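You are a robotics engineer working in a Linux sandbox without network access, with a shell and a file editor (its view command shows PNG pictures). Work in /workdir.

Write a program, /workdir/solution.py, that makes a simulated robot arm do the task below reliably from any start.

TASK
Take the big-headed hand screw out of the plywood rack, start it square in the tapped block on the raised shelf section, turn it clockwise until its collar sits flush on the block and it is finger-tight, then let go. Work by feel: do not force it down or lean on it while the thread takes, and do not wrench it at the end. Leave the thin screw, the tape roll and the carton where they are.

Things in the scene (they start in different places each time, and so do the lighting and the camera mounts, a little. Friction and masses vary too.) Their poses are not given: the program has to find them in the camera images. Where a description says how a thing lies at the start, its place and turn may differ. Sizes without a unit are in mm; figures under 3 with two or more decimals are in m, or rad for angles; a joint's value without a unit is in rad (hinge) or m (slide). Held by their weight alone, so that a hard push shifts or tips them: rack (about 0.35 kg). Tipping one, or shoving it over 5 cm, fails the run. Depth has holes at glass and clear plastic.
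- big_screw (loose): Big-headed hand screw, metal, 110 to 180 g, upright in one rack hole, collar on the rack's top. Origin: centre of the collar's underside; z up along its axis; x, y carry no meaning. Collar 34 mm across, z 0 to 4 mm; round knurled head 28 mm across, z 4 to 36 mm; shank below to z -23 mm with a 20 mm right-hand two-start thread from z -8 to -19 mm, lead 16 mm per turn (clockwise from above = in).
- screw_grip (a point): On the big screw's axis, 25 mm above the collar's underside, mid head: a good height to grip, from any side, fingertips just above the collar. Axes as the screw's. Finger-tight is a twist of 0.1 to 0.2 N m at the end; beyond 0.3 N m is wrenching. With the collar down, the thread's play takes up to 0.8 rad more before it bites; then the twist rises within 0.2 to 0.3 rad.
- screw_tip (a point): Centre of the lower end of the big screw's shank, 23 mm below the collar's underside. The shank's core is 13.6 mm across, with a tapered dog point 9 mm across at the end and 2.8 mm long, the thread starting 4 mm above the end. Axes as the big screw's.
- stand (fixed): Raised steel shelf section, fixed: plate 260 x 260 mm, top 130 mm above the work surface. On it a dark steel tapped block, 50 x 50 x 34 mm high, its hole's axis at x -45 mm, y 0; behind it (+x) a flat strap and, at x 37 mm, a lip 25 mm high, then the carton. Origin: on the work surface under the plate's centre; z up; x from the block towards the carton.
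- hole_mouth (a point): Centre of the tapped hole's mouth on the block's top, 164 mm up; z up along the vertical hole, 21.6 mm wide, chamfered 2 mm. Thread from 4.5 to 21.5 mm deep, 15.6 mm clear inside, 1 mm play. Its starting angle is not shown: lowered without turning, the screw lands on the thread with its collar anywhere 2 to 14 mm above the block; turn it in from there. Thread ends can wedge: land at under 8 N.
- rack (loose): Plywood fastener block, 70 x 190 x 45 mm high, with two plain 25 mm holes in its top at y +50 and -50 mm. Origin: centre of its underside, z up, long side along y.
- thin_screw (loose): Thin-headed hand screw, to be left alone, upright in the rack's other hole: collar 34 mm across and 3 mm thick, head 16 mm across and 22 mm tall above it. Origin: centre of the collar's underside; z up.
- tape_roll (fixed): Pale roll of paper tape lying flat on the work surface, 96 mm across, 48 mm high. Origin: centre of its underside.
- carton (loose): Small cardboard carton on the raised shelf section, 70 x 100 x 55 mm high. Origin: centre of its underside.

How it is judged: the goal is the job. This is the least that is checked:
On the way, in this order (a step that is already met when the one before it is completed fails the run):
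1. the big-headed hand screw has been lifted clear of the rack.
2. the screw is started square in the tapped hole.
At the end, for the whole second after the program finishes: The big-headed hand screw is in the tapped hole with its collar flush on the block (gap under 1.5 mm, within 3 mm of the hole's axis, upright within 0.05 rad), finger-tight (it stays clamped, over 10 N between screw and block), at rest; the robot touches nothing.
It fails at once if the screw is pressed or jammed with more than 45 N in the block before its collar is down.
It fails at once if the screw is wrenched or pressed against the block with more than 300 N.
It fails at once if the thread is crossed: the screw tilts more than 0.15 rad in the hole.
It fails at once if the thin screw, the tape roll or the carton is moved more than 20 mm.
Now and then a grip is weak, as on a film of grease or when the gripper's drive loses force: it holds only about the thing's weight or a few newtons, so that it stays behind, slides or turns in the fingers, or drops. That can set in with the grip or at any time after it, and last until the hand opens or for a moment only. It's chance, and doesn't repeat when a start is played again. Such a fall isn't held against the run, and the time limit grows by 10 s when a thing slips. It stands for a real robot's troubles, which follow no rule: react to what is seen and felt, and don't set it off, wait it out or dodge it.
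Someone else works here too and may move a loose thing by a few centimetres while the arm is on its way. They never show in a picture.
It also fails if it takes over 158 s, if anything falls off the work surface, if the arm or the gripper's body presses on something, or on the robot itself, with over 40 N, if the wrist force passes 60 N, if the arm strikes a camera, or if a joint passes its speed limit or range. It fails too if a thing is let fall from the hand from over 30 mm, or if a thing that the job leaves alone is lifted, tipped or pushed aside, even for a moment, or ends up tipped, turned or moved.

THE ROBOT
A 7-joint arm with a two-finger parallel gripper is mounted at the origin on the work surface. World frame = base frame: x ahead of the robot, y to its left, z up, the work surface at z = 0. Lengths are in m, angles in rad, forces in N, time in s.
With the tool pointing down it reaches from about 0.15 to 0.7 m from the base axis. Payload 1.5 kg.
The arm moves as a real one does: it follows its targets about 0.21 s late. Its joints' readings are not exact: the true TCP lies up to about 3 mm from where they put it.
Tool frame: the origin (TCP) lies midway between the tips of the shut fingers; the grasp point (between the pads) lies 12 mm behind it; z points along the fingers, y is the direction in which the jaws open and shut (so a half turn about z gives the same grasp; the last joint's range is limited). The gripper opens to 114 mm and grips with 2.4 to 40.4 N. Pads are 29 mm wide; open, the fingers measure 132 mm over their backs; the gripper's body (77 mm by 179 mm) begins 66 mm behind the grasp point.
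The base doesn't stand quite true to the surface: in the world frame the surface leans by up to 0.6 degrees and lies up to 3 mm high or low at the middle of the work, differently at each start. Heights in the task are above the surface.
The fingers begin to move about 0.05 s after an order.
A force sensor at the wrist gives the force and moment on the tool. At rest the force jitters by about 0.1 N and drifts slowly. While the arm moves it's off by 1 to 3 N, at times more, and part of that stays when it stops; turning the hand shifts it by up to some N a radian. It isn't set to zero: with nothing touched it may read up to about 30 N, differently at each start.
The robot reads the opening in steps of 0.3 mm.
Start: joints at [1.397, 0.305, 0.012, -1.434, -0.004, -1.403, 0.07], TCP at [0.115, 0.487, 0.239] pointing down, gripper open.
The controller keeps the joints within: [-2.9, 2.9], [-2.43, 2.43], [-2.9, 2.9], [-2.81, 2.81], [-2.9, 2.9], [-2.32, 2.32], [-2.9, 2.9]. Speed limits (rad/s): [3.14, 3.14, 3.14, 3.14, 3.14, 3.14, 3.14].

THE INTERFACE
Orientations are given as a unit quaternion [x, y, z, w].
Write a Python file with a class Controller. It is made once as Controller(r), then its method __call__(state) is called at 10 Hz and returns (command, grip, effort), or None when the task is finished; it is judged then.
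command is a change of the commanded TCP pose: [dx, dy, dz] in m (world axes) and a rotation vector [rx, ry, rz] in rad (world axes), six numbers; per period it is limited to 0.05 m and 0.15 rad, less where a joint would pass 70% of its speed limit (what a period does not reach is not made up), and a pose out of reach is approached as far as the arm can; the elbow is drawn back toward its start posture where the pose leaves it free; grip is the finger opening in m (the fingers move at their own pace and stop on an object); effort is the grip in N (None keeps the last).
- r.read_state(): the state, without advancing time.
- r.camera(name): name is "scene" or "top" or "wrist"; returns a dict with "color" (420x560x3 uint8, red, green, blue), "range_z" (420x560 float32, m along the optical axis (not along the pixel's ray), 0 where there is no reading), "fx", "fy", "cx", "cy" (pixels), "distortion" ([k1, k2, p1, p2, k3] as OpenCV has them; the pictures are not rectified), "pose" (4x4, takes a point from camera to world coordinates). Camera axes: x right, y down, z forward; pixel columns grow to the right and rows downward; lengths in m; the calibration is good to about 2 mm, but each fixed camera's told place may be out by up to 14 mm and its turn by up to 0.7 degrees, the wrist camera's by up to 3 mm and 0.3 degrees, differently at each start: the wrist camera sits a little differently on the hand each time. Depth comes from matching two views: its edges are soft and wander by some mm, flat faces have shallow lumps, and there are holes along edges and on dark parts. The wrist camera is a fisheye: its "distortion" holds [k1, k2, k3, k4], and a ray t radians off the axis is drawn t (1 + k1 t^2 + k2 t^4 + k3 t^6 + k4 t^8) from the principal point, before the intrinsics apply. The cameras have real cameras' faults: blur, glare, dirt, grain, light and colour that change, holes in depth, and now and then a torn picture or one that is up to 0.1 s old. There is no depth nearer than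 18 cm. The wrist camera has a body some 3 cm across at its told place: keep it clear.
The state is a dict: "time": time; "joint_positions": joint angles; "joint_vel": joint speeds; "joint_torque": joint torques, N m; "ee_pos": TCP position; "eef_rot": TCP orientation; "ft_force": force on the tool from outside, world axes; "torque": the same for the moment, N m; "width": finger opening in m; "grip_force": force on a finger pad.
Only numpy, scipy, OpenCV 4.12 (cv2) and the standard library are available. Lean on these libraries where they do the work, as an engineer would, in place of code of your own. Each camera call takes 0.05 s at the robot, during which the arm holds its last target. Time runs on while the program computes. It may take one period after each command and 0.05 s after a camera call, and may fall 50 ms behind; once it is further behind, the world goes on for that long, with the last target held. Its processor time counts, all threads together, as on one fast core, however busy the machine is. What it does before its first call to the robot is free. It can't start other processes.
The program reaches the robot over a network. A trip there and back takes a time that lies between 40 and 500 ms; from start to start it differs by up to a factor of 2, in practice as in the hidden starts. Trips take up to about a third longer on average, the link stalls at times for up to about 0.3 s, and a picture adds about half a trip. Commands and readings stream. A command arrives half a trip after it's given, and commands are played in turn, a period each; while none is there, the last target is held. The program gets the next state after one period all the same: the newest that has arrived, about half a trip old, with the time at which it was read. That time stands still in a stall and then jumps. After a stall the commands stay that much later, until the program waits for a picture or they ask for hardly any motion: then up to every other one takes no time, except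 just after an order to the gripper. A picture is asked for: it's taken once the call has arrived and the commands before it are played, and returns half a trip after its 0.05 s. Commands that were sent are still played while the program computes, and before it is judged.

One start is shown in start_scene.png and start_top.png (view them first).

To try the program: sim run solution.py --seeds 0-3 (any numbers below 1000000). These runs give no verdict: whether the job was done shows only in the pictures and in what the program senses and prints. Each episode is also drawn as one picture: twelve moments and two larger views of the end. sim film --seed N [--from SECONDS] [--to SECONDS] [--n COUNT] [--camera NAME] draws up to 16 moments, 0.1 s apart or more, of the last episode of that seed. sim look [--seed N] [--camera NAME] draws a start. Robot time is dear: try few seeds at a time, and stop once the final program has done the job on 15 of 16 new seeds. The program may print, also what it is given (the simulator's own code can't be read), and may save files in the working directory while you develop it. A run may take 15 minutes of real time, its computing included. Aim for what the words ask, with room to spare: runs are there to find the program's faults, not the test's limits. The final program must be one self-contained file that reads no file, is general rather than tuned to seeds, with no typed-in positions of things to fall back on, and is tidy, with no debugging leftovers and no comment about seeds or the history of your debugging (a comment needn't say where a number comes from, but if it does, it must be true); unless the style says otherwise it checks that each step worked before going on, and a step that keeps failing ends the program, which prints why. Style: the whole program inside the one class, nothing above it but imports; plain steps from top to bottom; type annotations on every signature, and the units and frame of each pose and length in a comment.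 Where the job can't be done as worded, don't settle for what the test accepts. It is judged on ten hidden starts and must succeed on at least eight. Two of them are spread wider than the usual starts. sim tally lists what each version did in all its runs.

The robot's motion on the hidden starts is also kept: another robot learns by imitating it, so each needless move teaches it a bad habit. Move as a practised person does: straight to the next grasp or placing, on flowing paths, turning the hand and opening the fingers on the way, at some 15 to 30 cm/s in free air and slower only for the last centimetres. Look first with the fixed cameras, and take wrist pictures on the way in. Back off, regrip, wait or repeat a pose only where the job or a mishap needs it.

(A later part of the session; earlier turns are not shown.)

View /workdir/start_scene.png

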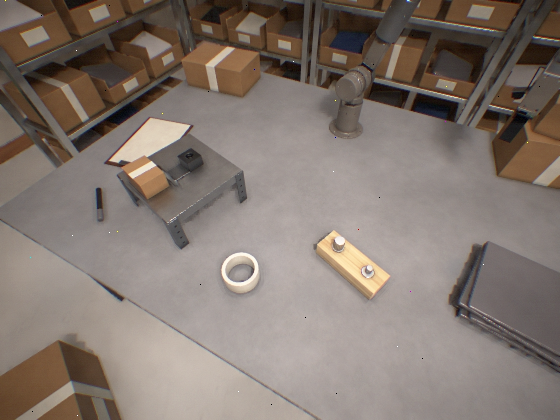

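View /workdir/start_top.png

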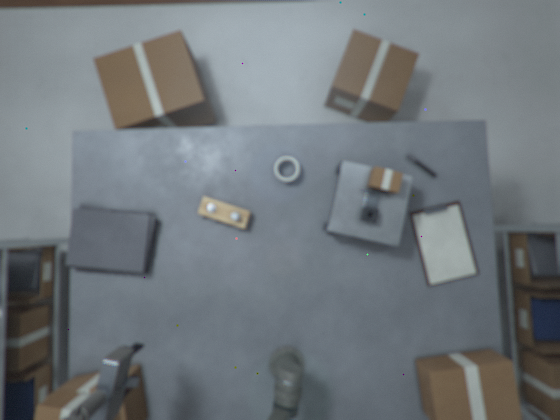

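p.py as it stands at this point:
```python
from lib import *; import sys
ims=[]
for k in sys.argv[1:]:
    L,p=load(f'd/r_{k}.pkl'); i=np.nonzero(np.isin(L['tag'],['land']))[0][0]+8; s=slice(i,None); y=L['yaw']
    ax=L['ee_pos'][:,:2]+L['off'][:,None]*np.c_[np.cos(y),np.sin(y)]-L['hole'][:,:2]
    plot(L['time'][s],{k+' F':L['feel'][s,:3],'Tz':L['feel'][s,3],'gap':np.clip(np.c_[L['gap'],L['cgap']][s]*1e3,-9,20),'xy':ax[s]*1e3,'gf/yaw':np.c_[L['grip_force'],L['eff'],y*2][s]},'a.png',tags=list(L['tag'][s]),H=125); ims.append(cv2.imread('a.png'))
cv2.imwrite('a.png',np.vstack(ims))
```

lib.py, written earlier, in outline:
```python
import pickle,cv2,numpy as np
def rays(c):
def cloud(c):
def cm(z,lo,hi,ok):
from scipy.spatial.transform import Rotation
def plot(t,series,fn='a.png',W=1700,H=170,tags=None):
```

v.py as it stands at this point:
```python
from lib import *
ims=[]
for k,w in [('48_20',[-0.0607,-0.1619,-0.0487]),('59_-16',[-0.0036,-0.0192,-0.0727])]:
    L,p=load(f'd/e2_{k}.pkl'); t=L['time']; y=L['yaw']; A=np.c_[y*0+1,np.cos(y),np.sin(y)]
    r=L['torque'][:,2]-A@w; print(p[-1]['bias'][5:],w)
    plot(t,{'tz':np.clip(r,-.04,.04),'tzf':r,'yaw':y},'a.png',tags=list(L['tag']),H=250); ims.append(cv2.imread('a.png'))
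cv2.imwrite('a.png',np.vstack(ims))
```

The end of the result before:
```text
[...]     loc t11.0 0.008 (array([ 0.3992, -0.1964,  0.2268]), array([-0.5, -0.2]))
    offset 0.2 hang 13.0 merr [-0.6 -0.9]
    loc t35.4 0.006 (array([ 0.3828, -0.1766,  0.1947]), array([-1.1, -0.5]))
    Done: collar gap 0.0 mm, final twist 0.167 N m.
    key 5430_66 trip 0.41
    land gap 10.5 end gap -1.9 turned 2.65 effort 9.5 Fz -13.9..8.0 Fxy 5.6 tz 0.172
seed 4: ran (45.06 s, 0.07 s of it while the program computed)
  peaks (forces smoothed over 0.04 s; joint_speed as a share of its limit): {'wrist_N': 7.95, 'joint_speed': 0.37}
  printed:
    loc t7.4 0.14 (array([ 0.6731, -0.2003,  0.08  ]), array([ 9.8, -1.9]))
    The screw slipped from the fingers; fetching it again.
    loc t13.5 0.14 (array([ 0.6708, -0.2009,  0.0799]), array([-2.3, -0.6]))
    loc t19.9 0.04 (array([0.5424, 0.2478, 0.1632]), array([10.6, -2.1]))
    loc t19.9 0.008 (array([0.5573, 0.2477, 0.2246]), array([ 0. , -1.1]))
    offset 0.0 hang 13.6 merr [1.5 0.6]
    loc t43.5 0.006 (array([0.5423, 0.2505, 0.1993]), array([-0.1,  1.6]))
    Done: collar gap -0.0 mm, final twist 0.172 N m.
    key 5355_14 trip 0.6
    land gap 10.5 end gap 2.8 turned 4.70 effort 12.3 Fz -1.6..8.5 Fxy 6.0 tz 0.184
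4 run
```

```bash
cd /workdir; python3 p.py 5358_142 5414_176; cp a.png b.png; python3 p.py 5430_66 5355_14
```

View /workdir/b.png

View /workdir/a.png

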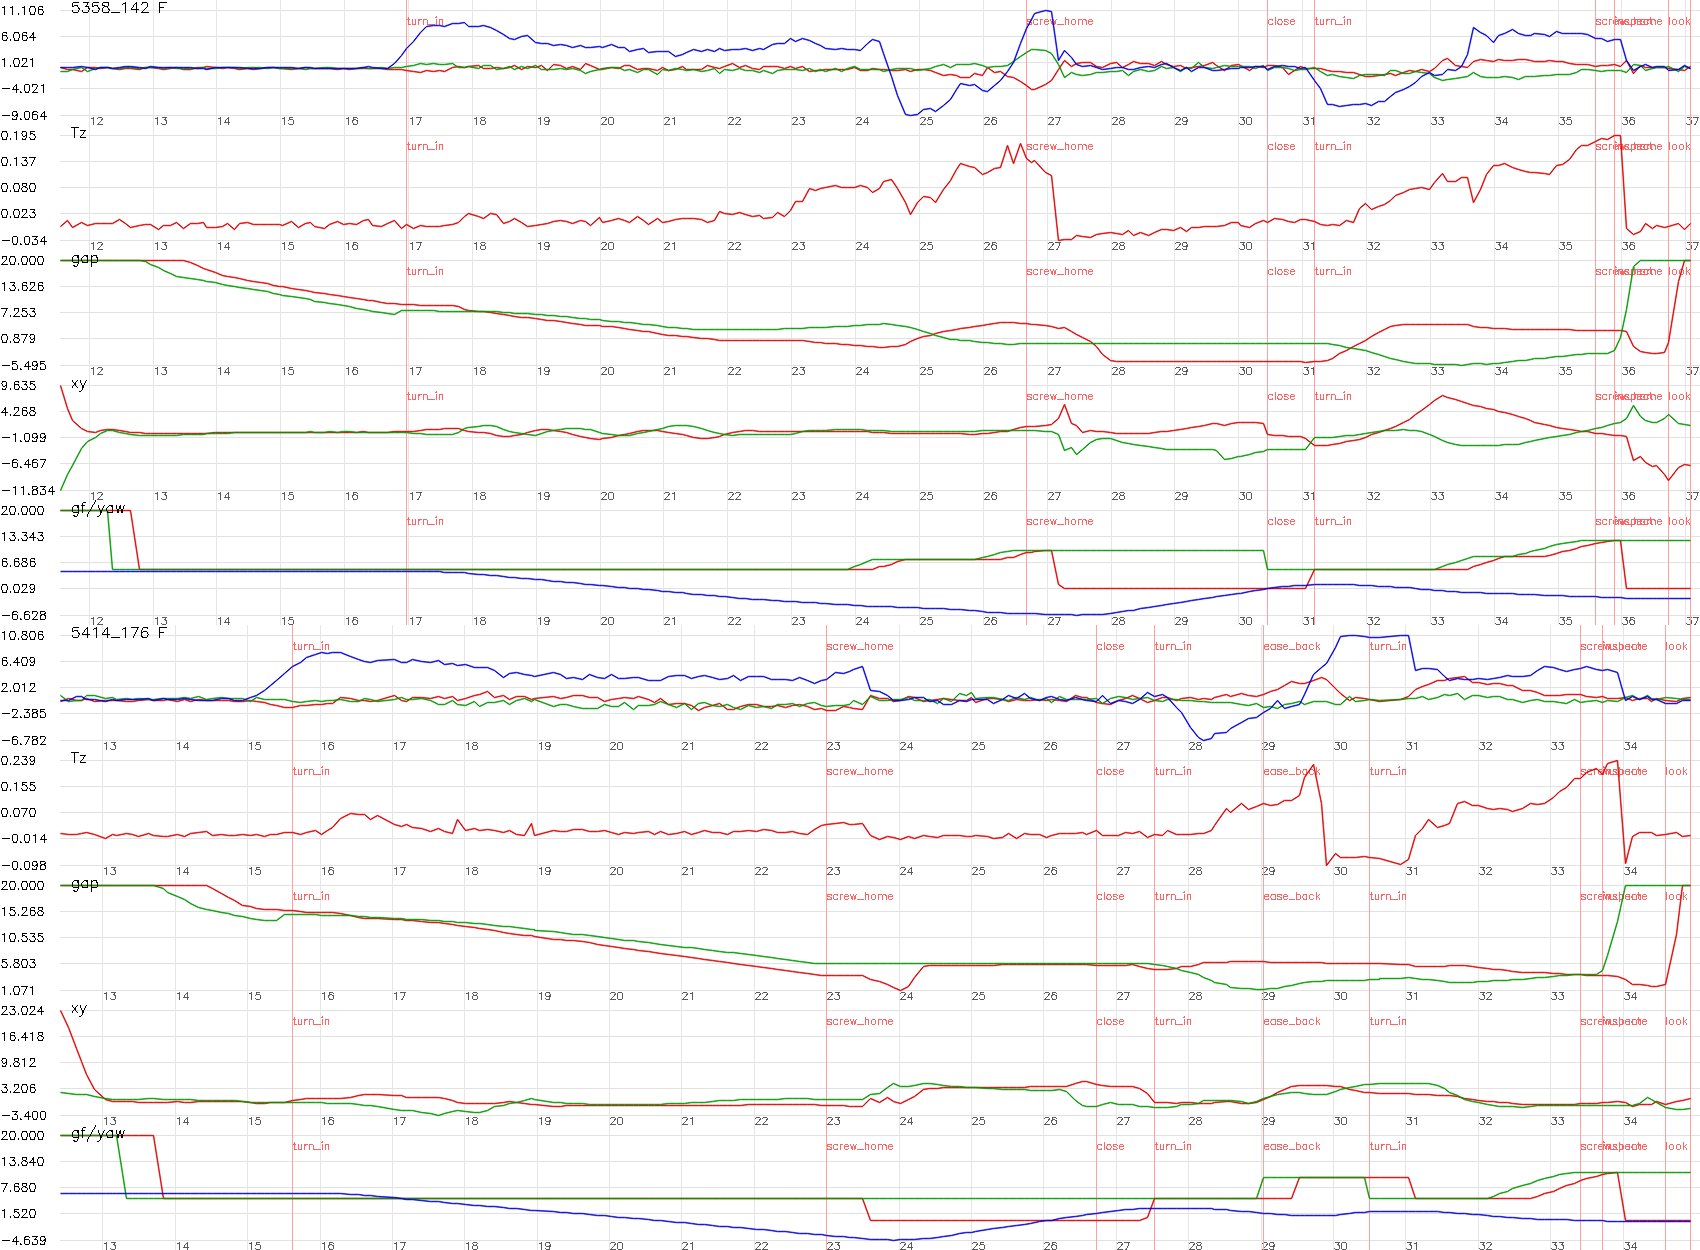

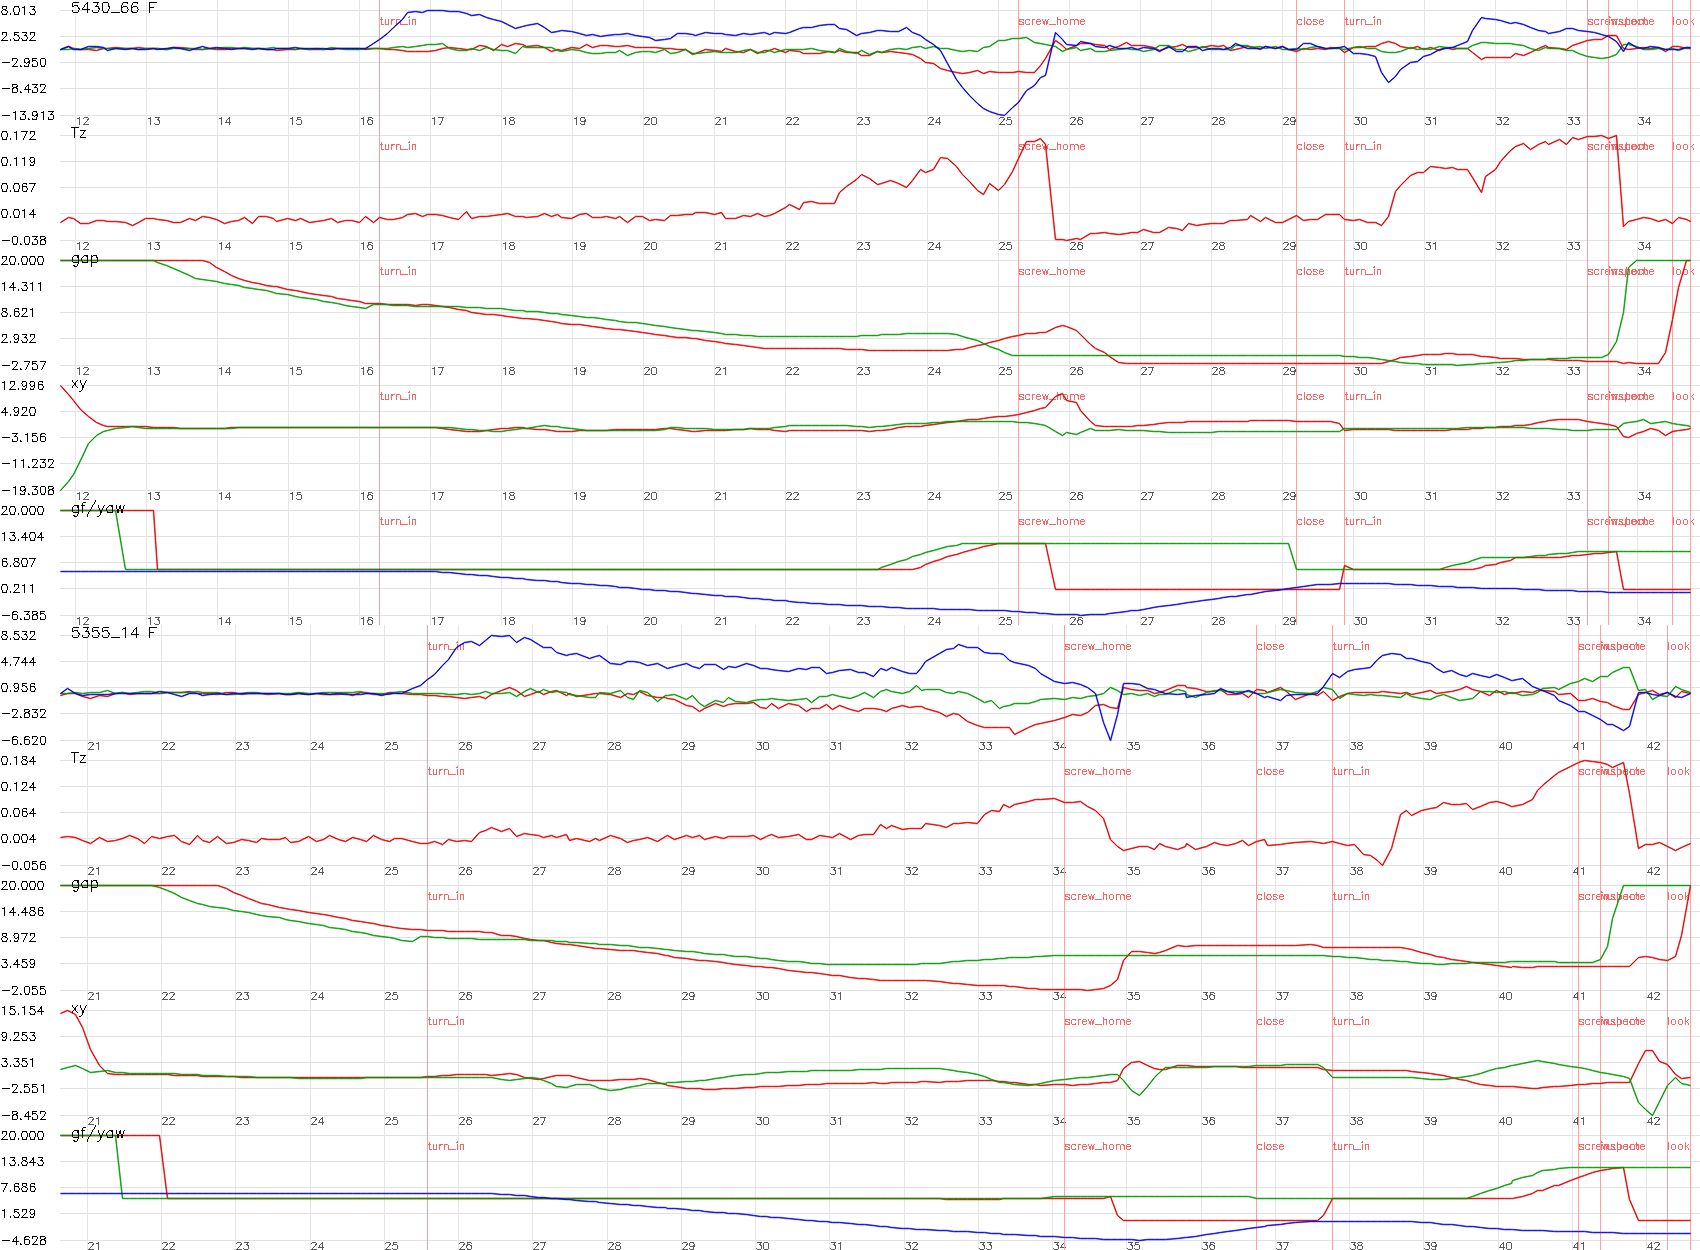

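```bash
cd /workdir; cat > v.py <<'E'
from lib import *
ims=[]
for k in ['5358_142','5430_66']:
    L,p=load(f'd/r_{k}.pkl'); i=np.nonzero(L['tag']=='land')[0][0]+20; s=slice(i,-14); t=L['time']; q=L['joint_positions'][s]; tq=L['joint_torque'][s]
    cp=np.array([np.interp(t-.65,t,L['cp'][:,j]) for j in range(3)]).T
    plot(t[s],{'err':(L['ee_pos']-cp)[s]*1e3,'Fz':L['feel'][s,2],'q1,3,5':q[:,[0,2,4]]-q[0,[0,2,4]]+[0,q[0,2],0],'q2,4,6':q[:,[1,3,5]]-q[0,[1,3,5]],'q7':q[:,6],'tq2,4':tq[:,[1,3]]-tq[0,[1,3]]},'a.png',tags=list(L['tag'][s]),H=150); ims.append(cv2.imread('a.png'))
cv2.imwrite('a.png',np.vstack(ims))
L,p=load('d/r_5355_14.pkl')
for i in range(len(L['time'])):
    if 8.3<L['time'][i]<12: print(round(L['time'][i],2),L['tag'][i],L['ee_pos'][i],L['width'][i].round(4),round(L['grip_force'][i],1),L['ft_force'][i][2].round(1))
E
python3 v.py
```

View /workdir/a.png

```text
8.4 grip_head [ 0.6691 -0.1991  0.1218] 0.075 0.0 -4.9
8.52 grip_head [ 0.6706 -0.1996  0.1134] 0.075 0.0 -5.1
8.62 close [ 0.6716 -0.2     0.1052] 0.075 0.0 -4.9
8.74 close [ 0.6724 -0.2002  0.0922] 0.075 0.0 -5.2
8.84 close [ 0.6727 -0.2003  0.0818] 0.075 0.0 -5.2
8.94 close [ 0.6728 -0.2003  0.0727] 0.075 0.0 -5.6
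9.05 close [ 0.6729 -0.2003  0.0657] 0.075 0.0 -4.8
9.13 close [ 0.6729 -0.2004  0.0624] 0.075 0.0 -4.6
9.23 close [ 0.6731 -0.2005  0.0605] 0.075 0.0 -4.9
9.32 close [ 0.6731 -0.2005  0.0597] 0.0697 0.0 -4.7
9.43 close [ 0.6731 -0.2005  0.0591] 0.0582 0.0 -5.0
9.55 close [ 0.673  -0.2004  0.0585] 0.0451 0.0 -4.7
9.64 close [ 0.6729 -0.2004  0.0581] 0.0349 0.0 -4.7
9.72 carry [ 0.6737 -0.2003  0.058 ] 0.0276 20.0 -4.0
9.82 carry [ 0.6737 -0.2003  0.0579] 0.0276 20.0 -3.1
9.93 carry [ 0.6737 -0.2003  0.0579] 0.0276 20.0 -1.5
10.02 carry [ 0.6737 -0.2003  0.0579] 0.0276 20.0 -0.4
10.15 carry [ 0.6737 -0.2003  0.0579] 0.0276 20.0 -0.9
10.23 carry [ 0.6737 -0.2003  0.0579] 0.0276 20.0 -1.3
10.33 carry [ 0.6737 -0.2004  0.0579] 0.0276 20.0 -1.8
10.45 carry [ 0.6737 -0.2004  0.0579] 0.0276 20.0 -3.6
10.55 carry [ 0.672  -0.1998  0.0581] 0.0276 12.0 -6.3
10.65 carry [ 0.6709 -0.199   0.0618] 0.0276 10.8 -7.1
10.75 carry [ 0.6709 -0.1982  0.074 ] 0.0276 10.8 -7.4
10.82 carry [ 0.6709 -0.1978  0.0858] 0.0237 0.0 -6.7
10.9 pick [ 0.6703 -0.1974  0.1038] 0.0063 0.0 -5.4
10.96 pick [ 0.6706 -0.1972  0.1177] 0.0016 0.0 -4.9
11.08 pick [ 0.6709 -0.1972  0.1494] 0.0003 0.0 -4.0
11.24 pick [ 0.6665 -0.1841  0.1874] 0.0003 0.0 -4.5
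11.34 pick [ 0.6625 -0.1675  0.207 ] 0.0003 0.0 -5.6
11.41 pick [ 0.6603 -0.1539  0.2179] 0.0003 0.0 -5.0
11.54 pick [ 0.6524 -0.1219  0.2309] 0.0003 0.0 -5.8
11.62 pick [ 0.6466 -0.1034  0.2355] 0.0049 0.0 -4.8
11.72 pick [ 0.6456 -0.0871  0.238 ] 0.0155 0.0 -5.0
11.83 pick [ 0.6437 -0.0866  0.238 ] 0.0286 0.0 -5.0
11.92 pick [ 0.6446 -0.0916  0.2395] 0.0388 0.0 -3.7
```

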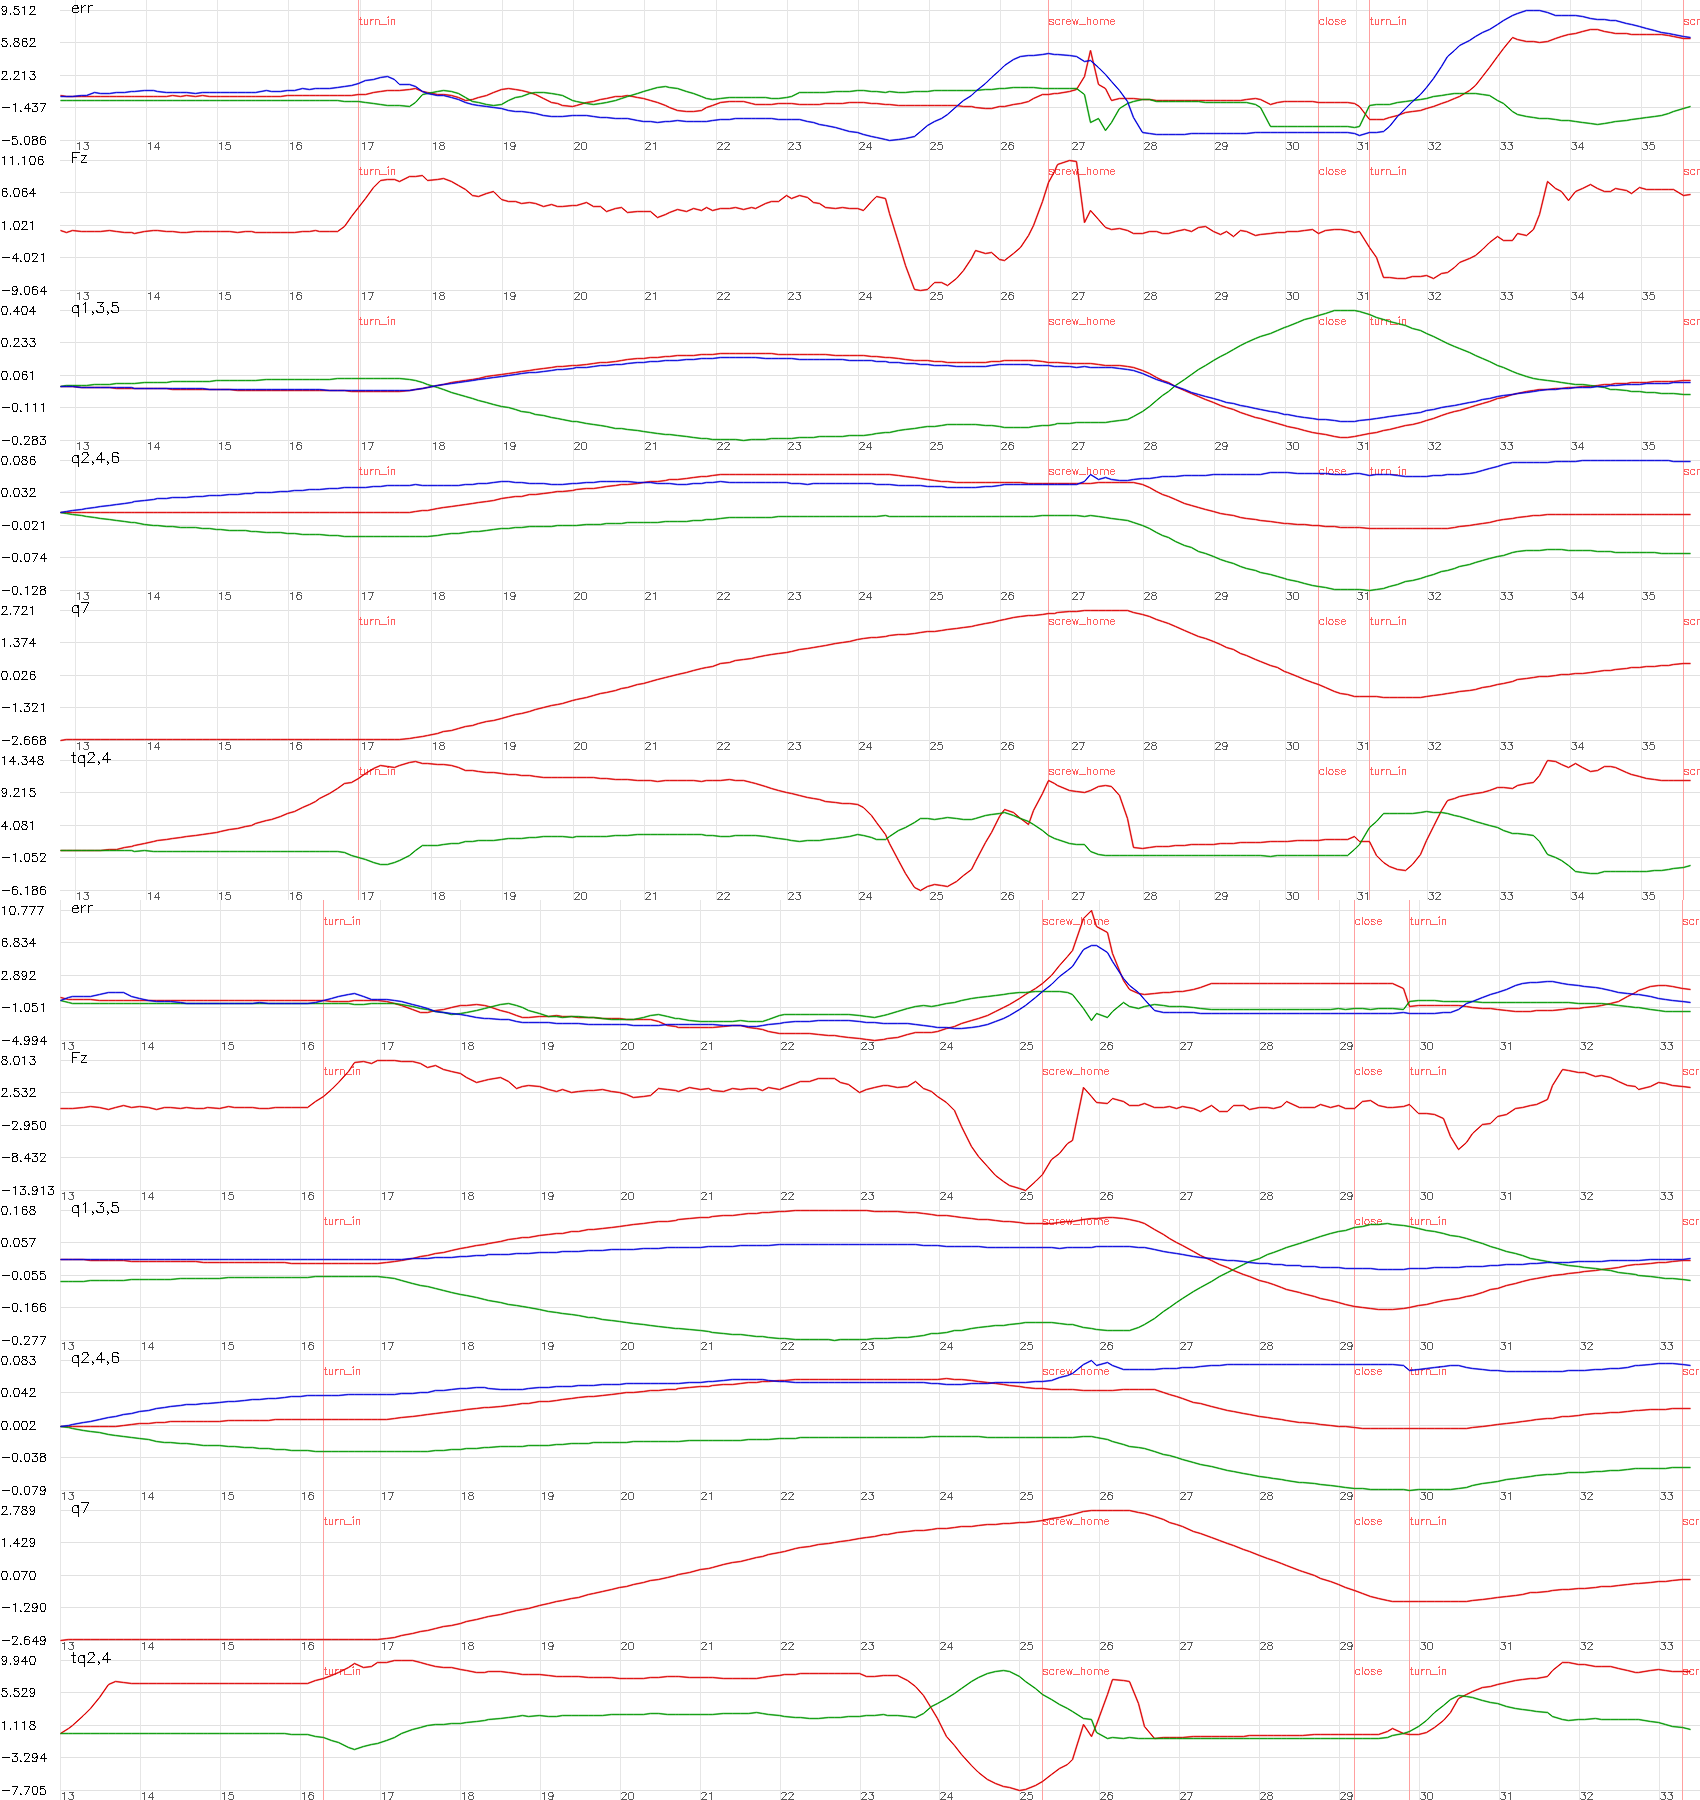

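```bash
cd /workdir; cat > v.py <<'E'
from lib import *; from scipy.optimize import least_squares
def fk(q,p,sg):
    R=np.tile(np.eye(3),(len(q),1,1)); x=np.zeros((len(q),3)); fr=[]
    for j in range(7):
        x=x+R@p[3*j:3*j+3]; a=np.array([0,0,1.] if j%2==0 else [0,1.,0])*sg[j]; fr.append((x,R@a))
        R=R@Rotation.from_rotvec(q[:,j:j+1]*a).as_matrix()
    return x+R@p[21:24],R,fr
Ls=[load(f'd/{k}.pkl')[0] for k in ['e1_48_20','e1_59_-25','r_5430_66']]
q=np.vstack([L['joint_positions'] for L in Ls])[::3]; X=np.vstack([L['ee_pos'] for L in Ls])[::3]; RR=np.vstack([L['R'] for L in Ls])[::3]
import itertools
best=None
for sg in itertools.product((1,-1),repeat=4):
    sg=[1,1,sg[0],-1,sg[1],sg[2],sg[3]]
    _,R,_=fk(q,np.zeros(24),sg); D=np.einsum('nji,njk->nik',R,RR); e=D.std(0).sum()
    if best is None or e<best[0]: best=(e,sg,D.mean(0))
print(best); sg=best[1]
o=least_squares(lambda p:np.r_[(fk(q,p,sg)[0]-X).ravel(),p*1e-3],np.zeros(24)); p=o.x; print(p.reshape(-1,3),abs(o.fun).max())
ims=[]
for k,tg in [('r_5358_142','land'),('r_5430_66','land')]:
    L,_=load(f'd/{k}.pkl'); t=L['time']; i=np.nonzero(L['tag']==tg)[0][0]+20; s=slice(i,-14)
    cp=np.array([np.interp(t-.6,t,L['cp'][:,j]) for j in range(3)]).T
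    x,R,fr=fk(L['joint_positions'],p,sg)
    J=np.stack([np.c_[np.cross(a,x-o),a] for o,a in fr],-1)
    ez=L['R'][:,:,2]; e=np.c_[L['ee_pos']-cp,np.cross([0,0,-1],ez)]
    eq=np.einsum('nij,nj->ni',np.linalg.pinv(J),e)
    F=np.c_[L['feel'][:,:3],np.zeros((len(t),3))]; te=np.einsum('nij,ni->nj',J,F)
    tq=L['joint_torque']; tq=tq-tq[i]; qq=L['joint_positions']-L['joint_positions'][i]
    plot(t[s],{'eq 2,4,6':eq[s][:,[1,3,5]]*1e3,'tq':tq[s][:,[1,3,5]],'tq+ext':(tq+te)[s][:,[1,3,5]],'q2 des':np.c_[qq[:,1],qq[:,1]-eq[:,1]][s],'q4 des':np.c_[qq[:,3],qq[:,3]-eq[:,3]][s],'Fz':F[s,2]},'a.png',tags=list(L['tag'][s]),H=160); ims.append(cv2.imread('a.png'))
cv2.imwrite('a.png',np.vstack(ims))
E
python3 v.py
```

View /workdir/a.png

```text
(np.float64(1.5024943299856389e-15), [1, 1, 1, -1, 1, -1, 1], array([[-1., -0., -0.],
       [ 0., -1.,  0.],
       [-0.,  0.,  1.]]))
[[-0.      0.      0.101 ]
 [-0.      0.0288  0.101 ]
 [-0.      0.0288  0.2192]
 [ 0.     -0.0281  0.2192]
 [-0.     -0.0281  0.1859]
 [ 0.     -0.0174  0.1859]
 [-0.     -0.0174  0.1596]
 [-0.     -0.      0.1596]] 0.0002191950073048745
```

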